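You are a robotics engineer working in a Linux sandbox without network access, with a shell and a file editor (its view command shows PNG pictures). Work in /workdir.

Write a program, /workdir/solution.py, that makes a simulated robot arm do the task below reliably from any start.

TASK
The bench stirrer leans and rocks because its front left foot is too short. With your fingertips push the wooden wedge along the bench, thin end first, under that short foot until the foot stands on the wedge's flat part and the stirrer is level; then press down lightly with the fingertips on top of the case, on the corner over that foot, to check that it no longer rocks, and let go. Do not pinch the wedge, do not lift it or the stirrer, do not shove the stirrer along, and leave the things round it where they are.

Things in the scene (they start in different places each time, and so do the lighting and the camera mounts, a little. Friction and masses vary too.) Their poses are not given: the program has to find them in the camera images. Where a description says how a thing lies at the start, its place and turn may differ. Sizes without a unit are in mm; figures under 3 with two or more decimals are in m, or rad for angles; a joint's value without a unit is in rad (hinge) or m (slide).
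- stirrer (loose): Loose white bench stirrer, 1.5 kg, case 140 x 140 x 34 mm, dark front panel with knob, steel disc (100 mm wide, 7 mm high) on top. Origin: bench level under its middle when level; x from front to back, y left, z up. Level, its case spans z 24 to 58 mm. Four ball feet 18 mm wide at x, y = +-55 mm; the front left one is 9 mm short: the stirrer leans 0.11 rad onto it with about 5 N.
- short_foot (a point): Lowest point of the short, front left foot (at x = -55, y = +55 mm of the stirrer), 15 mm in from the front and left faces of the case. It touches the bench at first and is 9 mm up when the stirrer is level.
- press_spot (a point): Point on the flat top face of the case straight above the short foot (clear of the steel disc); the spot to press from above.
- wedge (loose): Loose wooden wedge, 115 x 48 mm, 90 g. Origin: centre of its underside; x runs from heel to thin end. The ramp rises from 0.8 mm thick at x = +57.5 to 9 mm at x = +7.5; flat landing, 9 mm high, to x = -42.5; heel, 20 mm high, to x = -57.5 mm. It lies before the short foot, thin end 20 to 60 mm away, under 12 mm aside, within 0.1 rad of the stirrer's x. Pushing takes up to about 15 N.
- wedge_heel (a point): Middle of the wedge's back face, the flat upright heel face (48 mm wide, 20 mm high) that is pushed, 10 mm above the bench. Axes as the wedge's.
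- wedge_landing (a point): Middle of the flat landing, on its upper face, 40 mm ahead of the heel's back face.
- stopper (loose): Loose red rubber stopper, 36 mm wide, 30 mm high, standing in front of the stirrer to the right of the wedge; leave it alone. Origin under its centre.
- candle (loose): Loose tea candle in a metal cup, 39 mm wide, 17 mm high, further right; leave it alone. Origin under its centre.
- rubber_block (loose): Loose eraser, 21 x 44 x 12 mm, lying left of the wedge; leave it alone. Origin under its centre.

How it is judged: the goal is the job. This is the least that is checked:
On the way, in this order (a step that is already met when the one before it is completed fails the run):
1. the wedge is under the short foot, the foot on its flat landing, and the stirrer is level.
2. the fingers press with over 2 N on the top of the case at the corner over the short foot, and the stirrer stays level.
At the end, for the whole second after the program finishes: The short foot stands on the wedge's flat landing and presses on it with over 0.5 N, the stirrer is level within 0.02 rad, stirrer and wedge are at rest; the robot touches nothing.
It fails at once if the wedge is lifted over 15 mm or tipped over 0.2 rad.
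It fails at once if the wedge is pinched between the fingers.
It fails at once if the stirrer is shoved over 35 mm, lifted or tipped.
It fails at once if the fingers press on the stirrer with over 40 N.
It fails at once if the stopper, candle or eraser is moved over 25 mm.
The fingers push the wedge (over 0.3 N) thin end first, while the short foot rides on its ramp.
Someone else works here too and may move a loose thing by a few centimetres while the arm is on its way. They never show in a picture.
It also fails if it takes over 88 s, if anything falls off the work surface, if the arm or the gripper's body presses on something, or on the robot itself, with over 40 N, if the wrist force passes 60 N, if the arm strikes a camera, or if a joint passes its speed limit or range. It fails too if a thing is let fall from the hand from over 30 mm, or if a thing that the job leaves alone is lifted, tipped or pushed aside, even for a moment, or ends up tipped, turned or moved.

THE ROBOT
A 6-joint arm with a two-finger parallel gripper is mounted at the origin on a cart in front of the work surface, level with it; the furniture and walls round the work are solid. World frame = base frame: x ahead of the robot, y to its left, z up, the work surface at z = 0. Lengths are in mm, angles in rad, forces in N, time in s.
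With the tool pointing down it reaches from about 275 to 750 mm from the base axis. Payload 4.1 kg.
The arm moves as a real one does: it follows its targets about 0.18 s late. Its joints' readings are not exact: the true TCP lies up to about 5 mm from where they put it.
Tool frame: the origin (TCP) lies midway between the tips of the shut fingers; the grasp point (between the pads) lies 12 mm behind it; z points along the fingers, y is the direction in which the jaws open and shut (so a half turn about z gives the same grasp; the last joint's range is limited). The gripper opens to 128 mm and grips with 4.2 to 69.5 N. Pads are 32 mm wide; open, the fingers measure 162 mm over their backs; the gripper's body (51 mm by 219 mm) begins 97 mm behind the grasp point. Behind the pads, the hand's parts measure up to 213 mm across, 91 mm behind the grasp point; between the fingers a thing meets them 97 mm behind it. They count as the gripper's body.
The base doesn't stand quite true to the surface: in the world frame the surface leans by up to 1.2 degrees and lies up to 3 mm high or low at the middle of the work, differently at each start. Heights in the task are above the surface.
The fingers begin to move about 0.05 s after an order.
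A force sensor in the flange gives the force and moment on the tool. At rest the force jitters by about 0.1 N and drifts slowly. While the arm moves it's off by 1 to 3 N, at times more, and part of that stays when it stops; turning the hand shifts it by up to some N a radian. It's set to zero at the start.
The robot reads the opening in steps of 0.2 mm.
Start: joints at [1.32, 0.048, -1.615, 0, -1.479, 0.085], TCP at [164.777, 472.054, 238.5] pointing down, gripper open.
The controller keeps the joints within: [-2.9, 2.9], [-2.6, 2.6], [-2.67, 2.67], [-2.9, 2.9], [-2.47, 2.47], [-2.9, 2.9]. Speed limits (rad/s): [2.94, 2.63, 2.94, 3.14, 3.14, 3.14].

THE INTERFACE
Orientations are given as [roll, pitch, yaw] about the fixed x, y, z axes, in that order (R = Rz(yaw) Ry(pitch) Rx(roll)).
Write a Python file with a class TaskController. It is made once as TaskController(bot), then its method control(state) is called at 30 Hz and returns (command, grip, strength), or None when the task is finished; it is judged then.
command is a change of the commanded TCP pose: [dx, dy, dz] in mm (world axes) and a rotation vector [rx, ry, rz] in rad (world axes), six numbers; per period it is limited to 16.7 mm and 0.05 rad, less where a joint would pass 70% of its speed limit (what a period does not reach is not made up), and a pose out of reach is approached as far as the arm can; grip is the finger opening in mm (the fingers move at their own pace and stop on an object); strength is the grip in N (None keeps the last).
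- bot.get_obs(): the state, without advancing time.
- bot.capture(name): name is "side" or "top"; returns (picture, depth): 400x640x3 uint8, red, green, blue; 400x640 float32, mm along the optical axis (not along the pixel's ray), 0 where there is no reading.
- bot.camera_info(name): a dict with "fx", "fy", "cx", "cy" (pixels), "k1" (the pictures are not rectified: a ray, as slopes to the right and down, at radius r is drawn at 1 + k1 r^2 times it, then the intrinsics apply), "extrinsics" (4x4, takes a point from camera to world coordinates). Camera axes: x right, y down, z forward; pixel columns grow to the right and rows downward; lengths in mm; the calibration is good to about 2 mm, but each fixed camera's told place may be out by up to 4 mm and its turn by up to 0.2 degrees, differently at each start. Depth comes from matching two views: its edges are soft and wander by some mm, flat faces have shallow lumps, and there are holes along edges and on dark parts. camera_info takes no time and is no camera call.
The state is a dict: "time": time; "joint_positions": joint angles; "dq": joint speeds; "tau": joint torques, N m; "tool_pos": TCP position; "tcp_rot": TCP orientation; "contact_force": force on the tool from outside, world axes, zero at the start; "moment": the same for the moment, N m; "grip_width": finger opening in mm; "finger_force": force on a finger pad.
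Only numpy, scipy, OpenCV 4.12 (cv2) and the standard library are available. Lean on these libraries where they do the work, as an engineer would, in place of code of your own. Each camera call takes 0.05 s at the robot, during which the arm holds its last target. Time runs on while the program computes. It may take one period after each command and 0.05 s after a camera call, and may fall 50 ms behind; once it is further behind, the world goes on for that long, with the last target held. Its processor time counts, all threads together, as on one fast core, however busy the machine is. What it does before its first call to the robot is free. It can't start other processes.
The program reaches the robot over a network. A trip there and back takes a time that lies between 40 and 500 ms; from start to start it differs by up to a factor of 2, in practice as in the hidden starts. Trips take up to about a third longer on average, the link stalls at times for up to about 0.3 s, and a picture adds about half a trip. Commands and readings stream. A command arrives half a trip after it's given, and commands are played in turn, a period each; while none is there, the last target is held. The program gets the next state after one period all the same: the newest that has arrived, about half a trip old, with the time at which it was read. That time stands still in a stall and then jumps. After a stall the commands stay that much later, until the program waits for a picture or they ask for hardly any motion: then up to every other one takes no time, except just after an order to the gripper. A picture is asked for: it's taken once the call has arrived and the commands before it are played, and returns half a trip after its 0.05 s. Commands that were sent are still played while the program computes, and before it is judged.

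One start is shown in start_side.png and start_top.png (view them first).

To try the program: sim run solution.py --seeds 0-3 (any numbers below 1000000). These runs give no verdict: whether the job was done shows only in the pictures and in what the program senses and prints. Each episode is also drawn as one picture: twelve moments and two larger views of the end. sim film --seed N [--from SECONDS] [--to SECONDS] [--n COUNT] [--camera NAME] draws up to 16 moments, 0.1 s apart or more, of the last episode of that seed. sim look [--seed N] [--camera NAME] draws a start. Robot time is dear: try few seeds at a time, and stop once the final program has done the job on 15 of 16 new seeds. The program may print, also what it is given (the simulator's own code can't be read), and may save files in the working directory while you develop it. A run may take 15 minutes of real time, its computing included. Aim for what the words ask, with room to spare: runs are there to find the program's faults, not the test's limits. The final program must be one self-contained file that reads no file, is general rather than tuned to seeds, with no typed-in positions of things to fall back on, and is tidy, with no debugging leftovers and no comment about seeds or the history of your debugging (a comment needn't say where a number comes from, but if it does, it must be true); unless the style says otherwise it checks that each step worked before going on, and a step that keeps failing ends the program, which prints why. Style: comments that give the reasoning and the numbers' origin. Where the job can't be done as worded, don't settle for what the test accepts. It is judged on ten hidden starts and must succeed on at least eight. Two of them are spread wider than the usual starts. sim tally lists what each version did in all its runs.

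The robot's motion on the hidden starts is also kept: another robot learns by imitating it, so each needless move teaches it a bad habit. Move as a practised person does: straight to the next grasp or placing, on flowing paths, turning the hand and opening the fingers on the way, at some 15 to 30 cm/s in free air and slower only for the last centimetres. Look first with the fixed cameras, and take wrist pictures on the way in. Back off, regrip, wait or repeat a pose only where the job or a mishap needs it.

View /workdir/start_side.png

View /workdir/start_top.png

```bash
cd /workdir; ls -la; sim --help; sim run --help; sim look --help; sim film --help; nproc; python3 -c "import numpy, scipy, cv2; print(numpy.__version__, scipy.__version__, cv2.__version__)"; python3 -c "import matplotlib"
```

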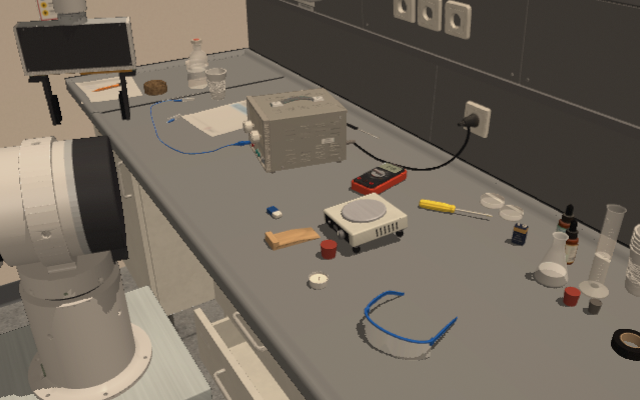

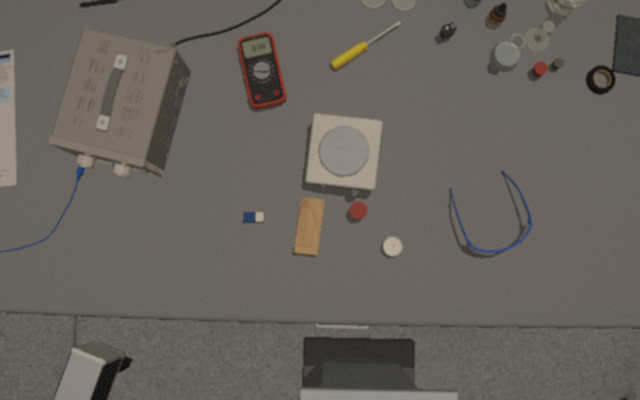

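```text
total 668
drwxr-xr-x  3 agent agent   4096 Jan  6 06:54 .
drwxr-xr-x 23 root  root    4096 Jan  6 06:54 ..
drwxr-xr-x  2 agent agent   4096 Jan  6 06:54 pics
-rw-r--r--  1 agent agent 287743 Jan  1  1970 start_side.png
-rw-r--r--  1 agent agent 377184 Jan  1  1970 start_top.png
usage: sim [-h] {run,look,film,tally} ...

positional arguments:
  {run,look,film,tally}

options:
  -h, --help            show this help message and exit
usage: sim run [-h] [--seeds SEEDS] [--film] program

positional arguments:
  program

options:
  -h, --help     show this help message and exit
  --seeds SEEDS
  --film
usage: sim look [-h] [--seed SEED] [--camera CAMERA]

options:
  -h, --help       show this help message and exit
  --seed SEED
  --camera CAMERA
usage: sim film [-h] [--seed SEED] [--from START] [--to STOP] [--n N]
                [--camera CAMERA]

options:
  -h, --help       show this help message and exit
  --seed SEED
  --from START
  --to STOP
  --n N
  --camera CAMERA
4
2.3.5 1.16.1 4.12.0
Traceback (most recent call last):
  File "<string>", line 1, in <module>
    import matplotlib
ModuleNotFoundError: No module named 'matplotlib'
```

```bash
cd /workdir; mkdir -p data; cat > grab.py <<'E'
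import numpy as np, pickle, time, os
class TaskController:
    def __init__(s, bot):
        s.bot=bot; d={}
        d['obs']=bot.get_obs()
        for n in ('top','side'):
            d[n+'_info']=bot.camera_info(n)
            d[n]=[]
            for k in range(2):
                d[n].append(bot.capture(n)); print(n, bot.get_obs()['time'])
        k=len(os.listdir('/workdir/data'))
        pickle.dump(d,open('/workdir/data/g_%d.pkl'%int(d['top_info']['extrinsics'][0][3]*1000),'wb'))
        print(d['obs'], d['top_info'], d['side_info'])
    def control(s, st): return None
E
sim run grab.py --seeds 0-3; ls data pics; sim tally
```

```text
seed 0: ran (3.15 s)
  peaks (forces smoothed over 0.04 s; joint_speed as a share of its limit): {'wrist_N': 0.05, 'joint_speed': 0.0}
  printed:
    top 0.3083
    top 0.8083
    side 1.2333
    side 1.7
    {'time': 0.0, 'joint_positions': array([ 1.31987831e+00,  4.81780336e-02, -1.61446932e+00,  8.95314156e-05,
           -1.47894284e+00,  8.48433795e-02]), 'dq': array([ 0.00182197, -0.001158  , -0.00450315, -0.00181636, -0.00256766,
           -0.00049532]), 'tau': array([-5.95027633e-03, -3.74666527e+01,  3.20806132e+01, -1.40736193e+00,
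           -4.35143804e-03,  6.81663310e-03]), 'tool_pos': array([164.7522817 , 472.05692096, 238.52050695]), 'tcp_rot': array([-3.14150361e+00,  5.10857464e-06,  1.23502672e+00]), 'contact_force': array([0., 0., 0.]), 'moment': array([-3.81250857e-05, -5.36432136e-04,  3.24493378e-04]), 'finger_force': 0.0, 'grip_width': 128.466} {'fx': 673.8932831705986, 'fy': 673.8932831705986, 'cx': 320.3465388986082, 'cy': 196.91747222122018, 'k1': -0.12369001805043858, 'extrinsics': array([[ 4.08603524e-03, -9.95104522e-01,  9.87435816e-02,
             4.08236838e+02],
           [-9.99949832e-01, -3.16283315e-03,  9.50421954e-03,
             1.21279712e+02],
           [-9.14538236e-03, -9.87774624e-02, -9.95067523e-01,
             1.37590975e+03],
           [ 0.00000000e+00,  0.00000000e+00,  0.00000000e+00,
             1.00000000e+00]])} {'fx': 600.6314819281683, 'fy': 600.6314819281683, 'cx': 312.9983196622306, 'cy': 202.31285184440583, 'k1': 0.003341375677803526, 'extrinsics': array([[ 8.38789831e-01, -2.85231390e-01,  4.63761440e-01,
            -8.61118023e+01],
           [-5.43837948e-01, -3.98377096e-01,  7.38604072e-01,
            -8.62680525e+02],
           [-2.59211307e-02, -8.71744655e-01, -4.89274311e-01,
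             7.11221018e+02],
           [ 0.00000000e+00,  0.00000000e+00,  0.00000000e+00,
             1.00000000e+00]])}
seed 1: ran (2.78 s)
  peaks (forces smoothed over 0.04 s; joint_speed as a share of its limit): {'wrist_N': 0.03, 'joint_speed': 0.0}
  printed:
    top 0.275
    top 0.6
    side 0.95
    side 1.325
    {'time': 0.0, 'joint_positions': array([ 1.31991453e+00,  4.82021501e-02, -1.61450573e+00,  6.99663959e-05,
           -1.47893865e+00,  8.49133634e-02]), 'dq': array([-0.00076599,  0.00075266, -0.00368335, -0.00031643,  0.00473501,
            0.00326931]), 'tau': array([-5.59152750e-01, -3.67681821e+01,  3.21982279e+01, -1.46564157e+00,
            8.70654697e-02,  1.58957275e-02]), 'tool_pos': array([164.73867103, 472.0452163 , 238.49216224]), 'tcp_rot': array([-3.14152780e+00,  5.95914012e-05,  1.23499475e+00]), 'contact_force': array([0., 0., 0.]), 'moment': array([0.00621755, 0.0041448 , 0.00234284]), 'finger_force': 0.0, 'grip_width': 128.466} {'fx': 673.8932831705986, 'fy': 673.8932831705986, 'cx': 320.3465388986082, 'cy': 196.91747222122018, 'k1': -0.12369001805043858, 'extrinsics': array([[-1.92204234e-02, -9.98140144e-01,  5.78517760e-02,
             4.32715065e+02],
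           [-9.99783824e-01,  1.87287011e-02, -9.02997310e-03,
             1.26651609e+02],
           [ 7.92969003e-03, -5.80128298e-02, -9.98284344e-01,
             1.37181461e+03],
           [ 0.00000000e+00,  0.00000000e+00,  0.00000000e+00,
             1.00000000e+00]])} {'fx': 600.6314819281683, 'fy': 600.6314819281683, 'cx': 312.9983196622306, 'cy': 202.31285184440583, 'k1': 0.003341375677803526, 'extrinsics': array([[ 8.45606483e-01, -3.00963900e-01,  4.40874592e-01,
            -5.64426895e+01],
           [-5.33343612e-01, -4.41947463e-01,  7.21267656e-01,
            -8.48685297e+02],
           [-2.22321190e-02, -8.45046254e-01, -5.34230813e-01,
             7.52884732e+02],
           [ 0.00000000e+00,  0.00000000e+00,  0.00000000e+00,
             1.00000000e+00]])}
seed 2: ran (3.51 s)
  peaks (forces smoothed over 0.04 s; joint_speed as a share of its limit): {'wrist_N': 0.03, 'joint_speed': 0.0}
  printed:
    top 0.35
    top 0.9
    side 1.45
    side 2.0417
    {'time': 0.0, 'joint_positions': array([ 1.31993818e+00,  4.82024839e-02, -1.61448944e+00,  8.51491975e-05,
           -1.47895962e+00,  8.49345020e-02]), 'dq': array([-0.00127182, -0.00176518,  0.00292233,  0.00142662,  0.00170273,
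           -0.00307238]), 'tau': array([ 1.27198196e-01, -3.76648604e+01,  3.20531655e+01, -1.39279133e+00,
           -1.51300514e-02, -1.23045984e-02]), 'tool_pos': array([164.72135661, 472.04939292, 238.49891779]), 'tcp_rot': array([-3.14151317e+00,  6.58736159e-05,  1.23499587e+00]), 'contact_force': array([0., 0., 0.]), 'moment': array([-9.54465003e-05,  9.03274683e-04,  6.81153524e-04]), 'finger_force': 0.0, 'grip_width': 128.466} {'fx': 673.8932831705986, 'fy': 673.8932831705986, 'cx': 320.3465388986082, 'cy': 196.91747222122018, 'k1': -0.12369001805043858, 'extrinsics': array([[-2.89881487e-02, -9.94716897e-01,  9.84783368e-02,
             3.89615207e+02],
           [-9.99398187e-01,  3.07196001e-02,  1.61111781e-02,
             9.92071276e+01],
           [-1.90512762e-02, -9.79520381e-02, -9.95008767e-01,
             1.39560990e+03],
           [ 0.00000000e+00,  0.00000000e+00,  0.00000000e+00,
             1.00000000e+00]])} {'fx': 600.6314819281683, 'fy': 600.6314819281683, 'cx': 312.9983196622306, 'cy': 202.31285184440583, 'k1': 0.003341375677803526, 'extrinsics': array([[ 8.48643513e-01, -2.70689392e-01,  4.54457303e-01,
            -6.68706814e+01],
           [-5.28513620e-01, -3.98415699e-01,  7.49625430e-01,
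            -8.65899305e+02],
           [-2.18527279e-02, -8.76351633e-01, -4.81175929e-01,
             7.20611327e+02],
           [ 0.00000000e+00,  0.00000000e+00,  0.00000000e+00,
             1.00000000e+00]])}
seed 3: ran (3.23 s)
  peaks (forces smoothed over 0.04 s; joint_speed as a share of its limit): {'wrist_N': 0.03, 'joint_speed': 0.0}
  printed:
    top 0.3417
    top 0.7667
    side 1.2583
    side 1.8
    {'time': 0.0, 'joint_positions': array([ 1.31990337e+00,  4.81982937e-02, -1.61451578e+00,  7.41928573e-05,
           -1.47889970e+00,  8.48994355e-02]), 'dq': array([-0.0018048 ,  0.00202927,  0.00055916,  0.00233432, -0.00070978,
           -0.0019558 ]), 'tau': array([ 6.63358046e-01, -3.75131297e+01,  3.20735302e+01, -1.29275706e+00,
            6.26732064e-03, -2.53644199e-03]), 'tool_pos': array([164.7451327 , 472.05479658, 238.48899944]), 'tcp_rot': array([-3.14152083e+00,  2.73066217e-05,  1.23499713e+00]), 'contact_force': array([0., 0., 0.]), 'moment': array([-0.00489473,  0.00076665,  0.00373138]), 'finger_force': 0.0, 'grip_width': 128.466} {'fx': 673.8932831705986, 'fy': 673.8932831705986, 'cx': 320.3465388986082, 'cy': 196.91747222122018, 'k1': -0.12369001805043858, 'extrinsics': array([[-1.24114765e-02, -9.94721587e-01,  1.01857350e-01,
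             3.82420820e+02],
           [-9.99865922e-01,  1.34343581e-02,  9.36244317e-03,
             1.10029299e+02],
           [-1.06814124e-02, -1.01727491e-01, -9.94754957e-01,
             1.38713461e+03],
           [ 0.00000000e+00,  0.00000000e+00,  0.00000000e+00,
             1.00000000e+00]])} {'fx': 600.6314819281683, 'fy': 600.6314819281683, 'cx': 312.9983196622306, 'cy': 202.31285184440583, 'k1': 0.003341375677803526, 'extrinsics': array([[ 8.53369056e-01, -2.26206244e-01,  4.69672216e-01,
            -1.01043863e+02],
           [-5.19791920e-01, -4.37863334e-01,  7.33547586e-01,
            -8.63300028e+02],
           [ 3.97191979e-02, -8.70118634e-01, -4.91239197e-01,
             7.12872662e+02],
           [ 0.00000000e+00,  0.00000000e+00,  0.00000000e+00,
             1.00000000e+00]])}
4 run
data:
g_382420.pkl
g_389615.pkl
g_408236.pkl
g_432715.pkl

pics:
version 1, grab.py: 4 runs, on seeds 0-3; peak wrist force 0 N, highest fall 0 mm, largest shift of a thing to be left alone 0 mm
The program as it stands hasn't run.
```

```bash
cd /workdir; cat > viz.py <<'E'
import numpy as np, pickle, cv2, glob
def cloud(depth, info):
    v,u=np.mgrid[:400,:640].astype(np.float32)
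    K=np.array([[info['fx'],0,info['cx']],[0,info['fy'],info['cy']],[0,0,1]])
    r=cv2.undistortPoints(np.stack([u,v],-1).reshape(-1,1,2),K,np.array([info['k1'],0,0,0])).reshape(400,640,2)
    P=np.dstack([r*depth[...,None],depth]); E=info['extrinsics']
    return P@E[:3,:3].T+E[:3,3]
if __name__=='__main__':
  rows=[];full=[]
  for f in sorted(glob.glob('data/g_*.pkl')):
    d=pickle.load(open(f,'rb')); row=[]
    for n in('top','side'):
        im,de=d[n][0]; P=cloud(de,d[n+'_info'])
        m=(de>0)&(abs(P[...,0]-520)<200)&(abs(P[...,1]-50)<350)&(abs(P[...,2])<15)
        for i in range(4):
            A=np.c_[P[m][:,:2],np.ones(m.sum())]; c=np.linalg.lstsq(A,P[m][:,2],rcond=None)[0]
            h=P[...,2]-P[...,:2]@c[:2]-c[2]; m=m&(abs(h)<[8,5,4,4][i])
        print(f,n,c,c@[500,50,1],h[m].std(), (de-d[n][1][1])[m&(d[n][1][1]>0)].std())
        E=d[n+'_info']['extrinsics'];I=d[n+'_info'];q=E[:3,:3].T@(np.array([520,50,0])-E[:3,3])
        u,v=int(q[0]/q[2]*I['fx']+I['cx']),int(q[1]/q[2]*I['fy']+I['cy'])
        hc=cv2.applyColorMap(np.clip((h+8)*3.5,0,255).astype(np.uint8),cv2.COLORMAP_TURBO);hc[de==0]=0
        for x in(im[...,::-1],hc): row.append(cv2.resize(x[v-100:v+100,u-120:u+120],None,fx=2,fy=2,interpolation=cv2.INTER_NEAREST))
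    rows.append(np.hstack(row))
  cv2.imwrite('v.png',np.vstack(rows))
E
python3 viz.py
```

View /workdir/v.png

```text
data/g_382420.pkl top [ 1.56749045e-02  2.44310522e-03 -1.18677271e+01] -3.908119596346461 2.114934250730931 3.9721935
data/g_382420.pkl side [ 2.29980127e-02  3.69368400e-03 -1.91136746e+01] -7.429984090171219 1.9962725463349371 4.3505974
data/g_389615.pkl top [ 0.00509984  0.01587051 -0.42634103] 2.9171046488693095 2.1117287738101362 3.942123
data/g_389615.pkl side [ 0.00814419  0.01572308 -2.30436278] 2.55388738587965 1.8959737265334529 4.383262
data/g_408236.pkl top [-8.91584654e-04  1.06673336e-02  4.36238962e+00] 4.449963969459216 2.1136268786785952 3.8544626
data/g_408236.pkl side [-8.14556404e-04  1.08162951e-02 -3.82096832e+00] -3.6874317691894 1.9500882923242204 4.426597
data/g_432715.pkl top [-1.53818679e-02  8.70970227e-04  1.67006402e+01] 9.05325480555588 2.07484486940474 3.8454134
data/g_432715.pkl side [-1.92095790e-02 -7.86411159e-04  6.21119471e+00] -3.4329153551877107 1.9470113013066874 4.319647
```

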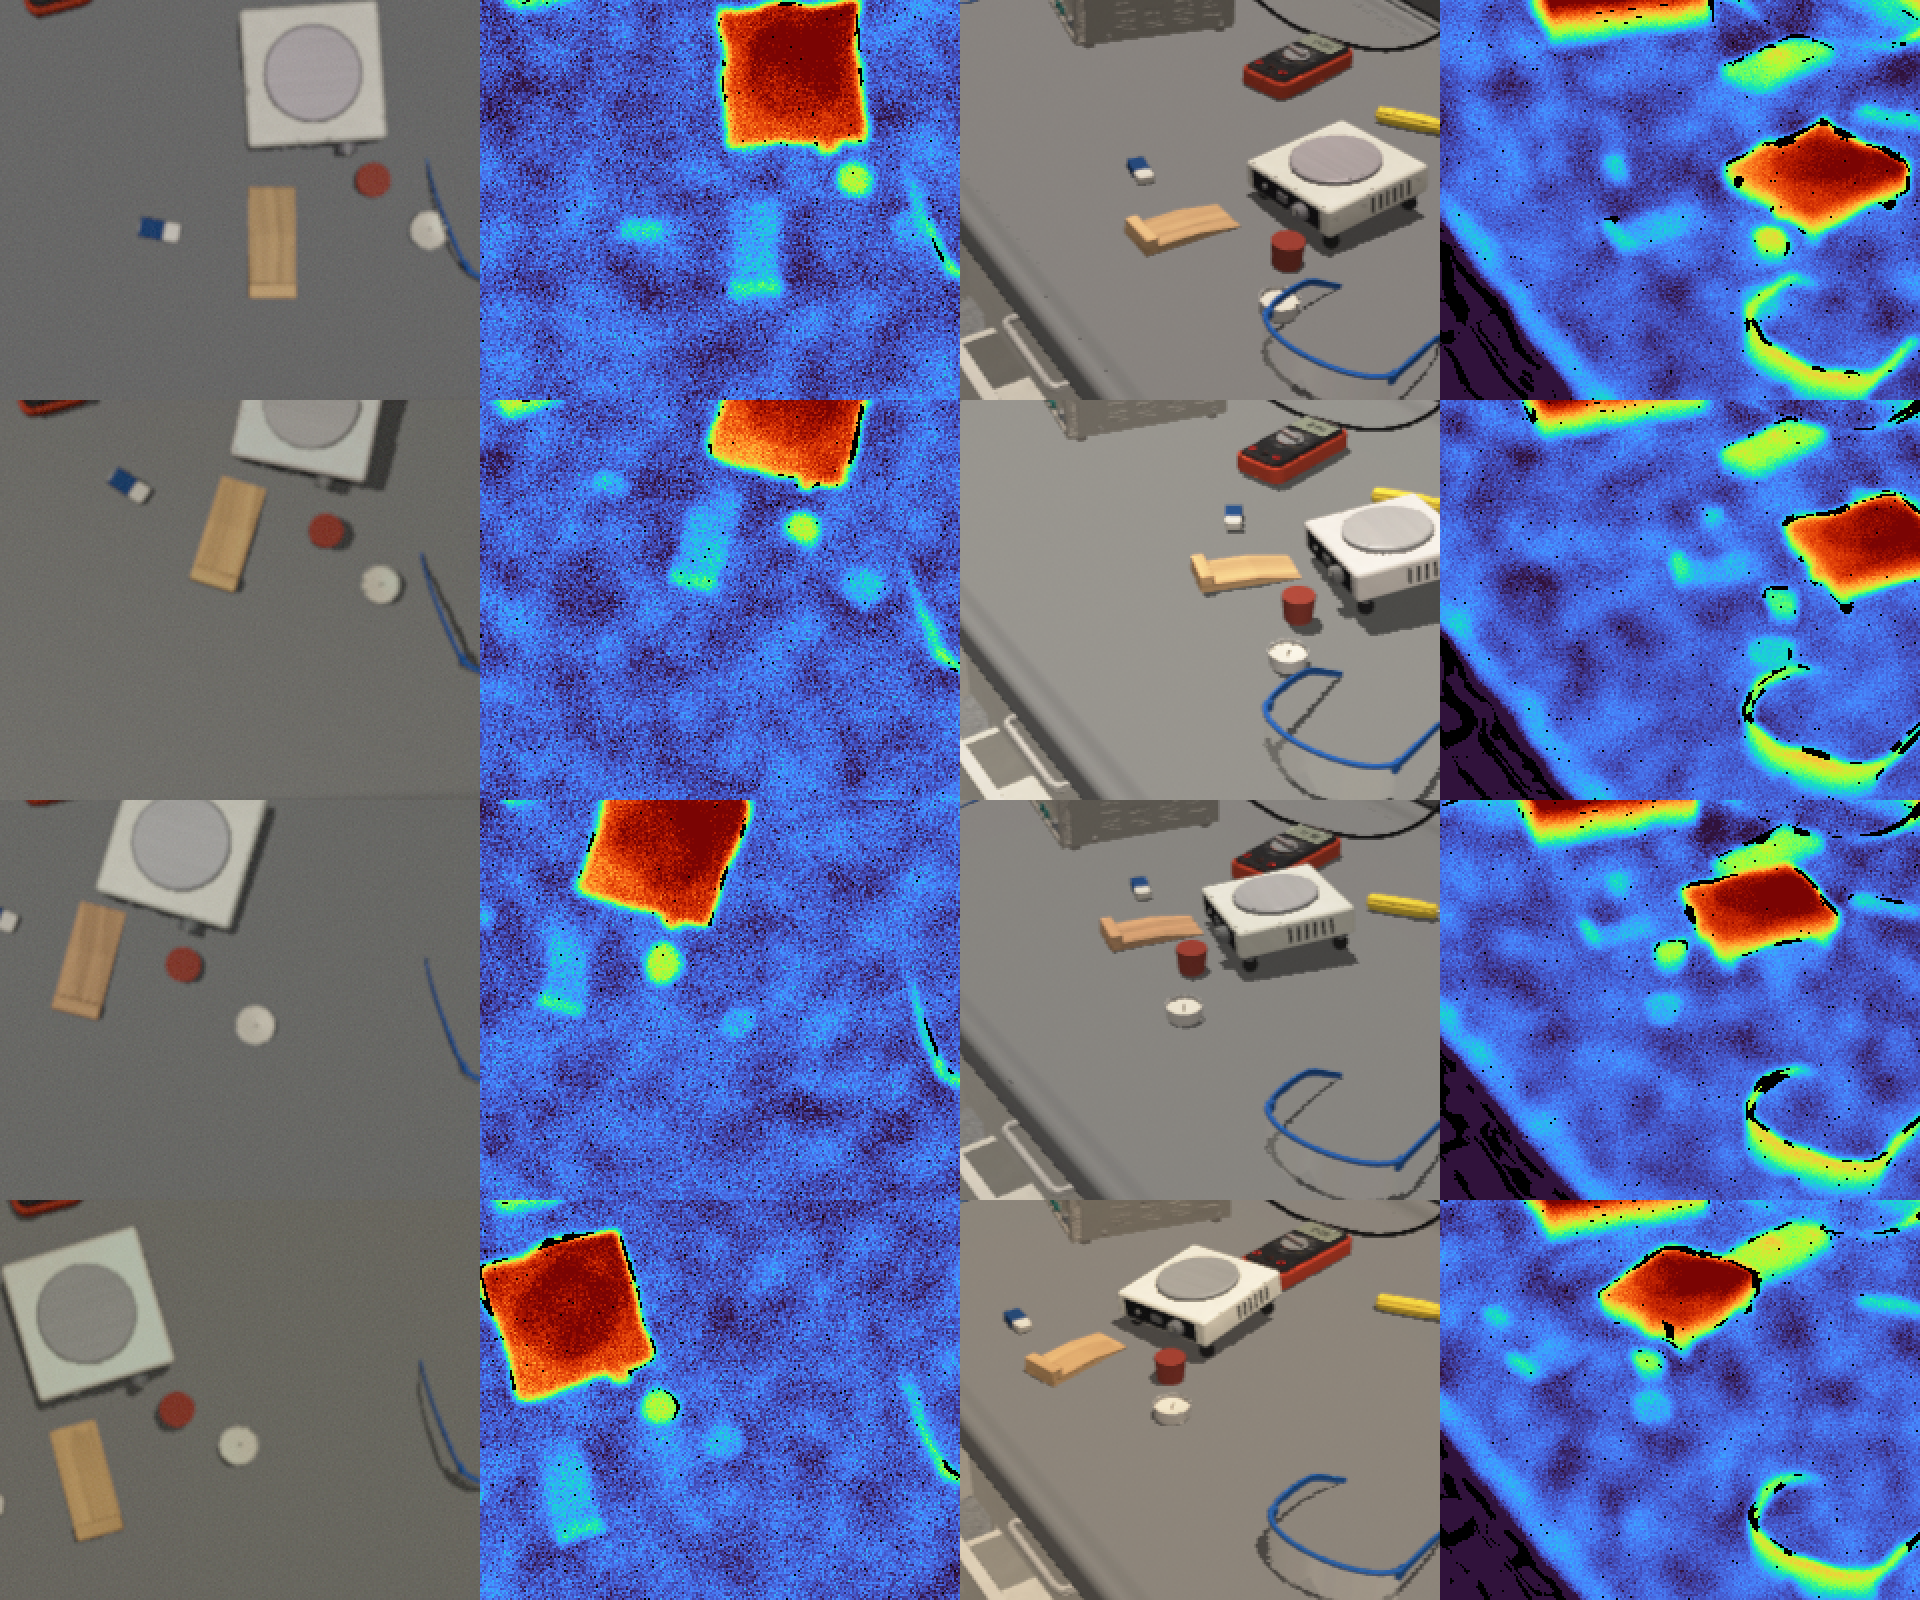

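```bash
cd /workdir; cat > z.py <<'E'
import pickle,cv2,numpy as np
d=pickle.load(open('data/g_382420.pkl','rb'))
s=d['side'][0][0][...,::-1]; t=d['top'][0][0][...,::-1]
r=lambda x,f: cv2.resize(x,None,fx=f,fy=f,interpolation=cv2.INTER_CUBIC)
cv2.imwrite('v.png',np.vstack([np.hstack([r(s[0:150,0:160],5),r(s[150:300,260:440],5)]),np.hstack([r(t[250:400,0:160],5),r(t[100:250,290:470],5)])]))
E
python3 z.py; sim look --seed 0 --camera x; sim look --seed 5; ls pics
```

View /workdir/v.png

```text
picture: /workdir/pics/look_2.png
look_2.png
refused: cameras: side, top
```

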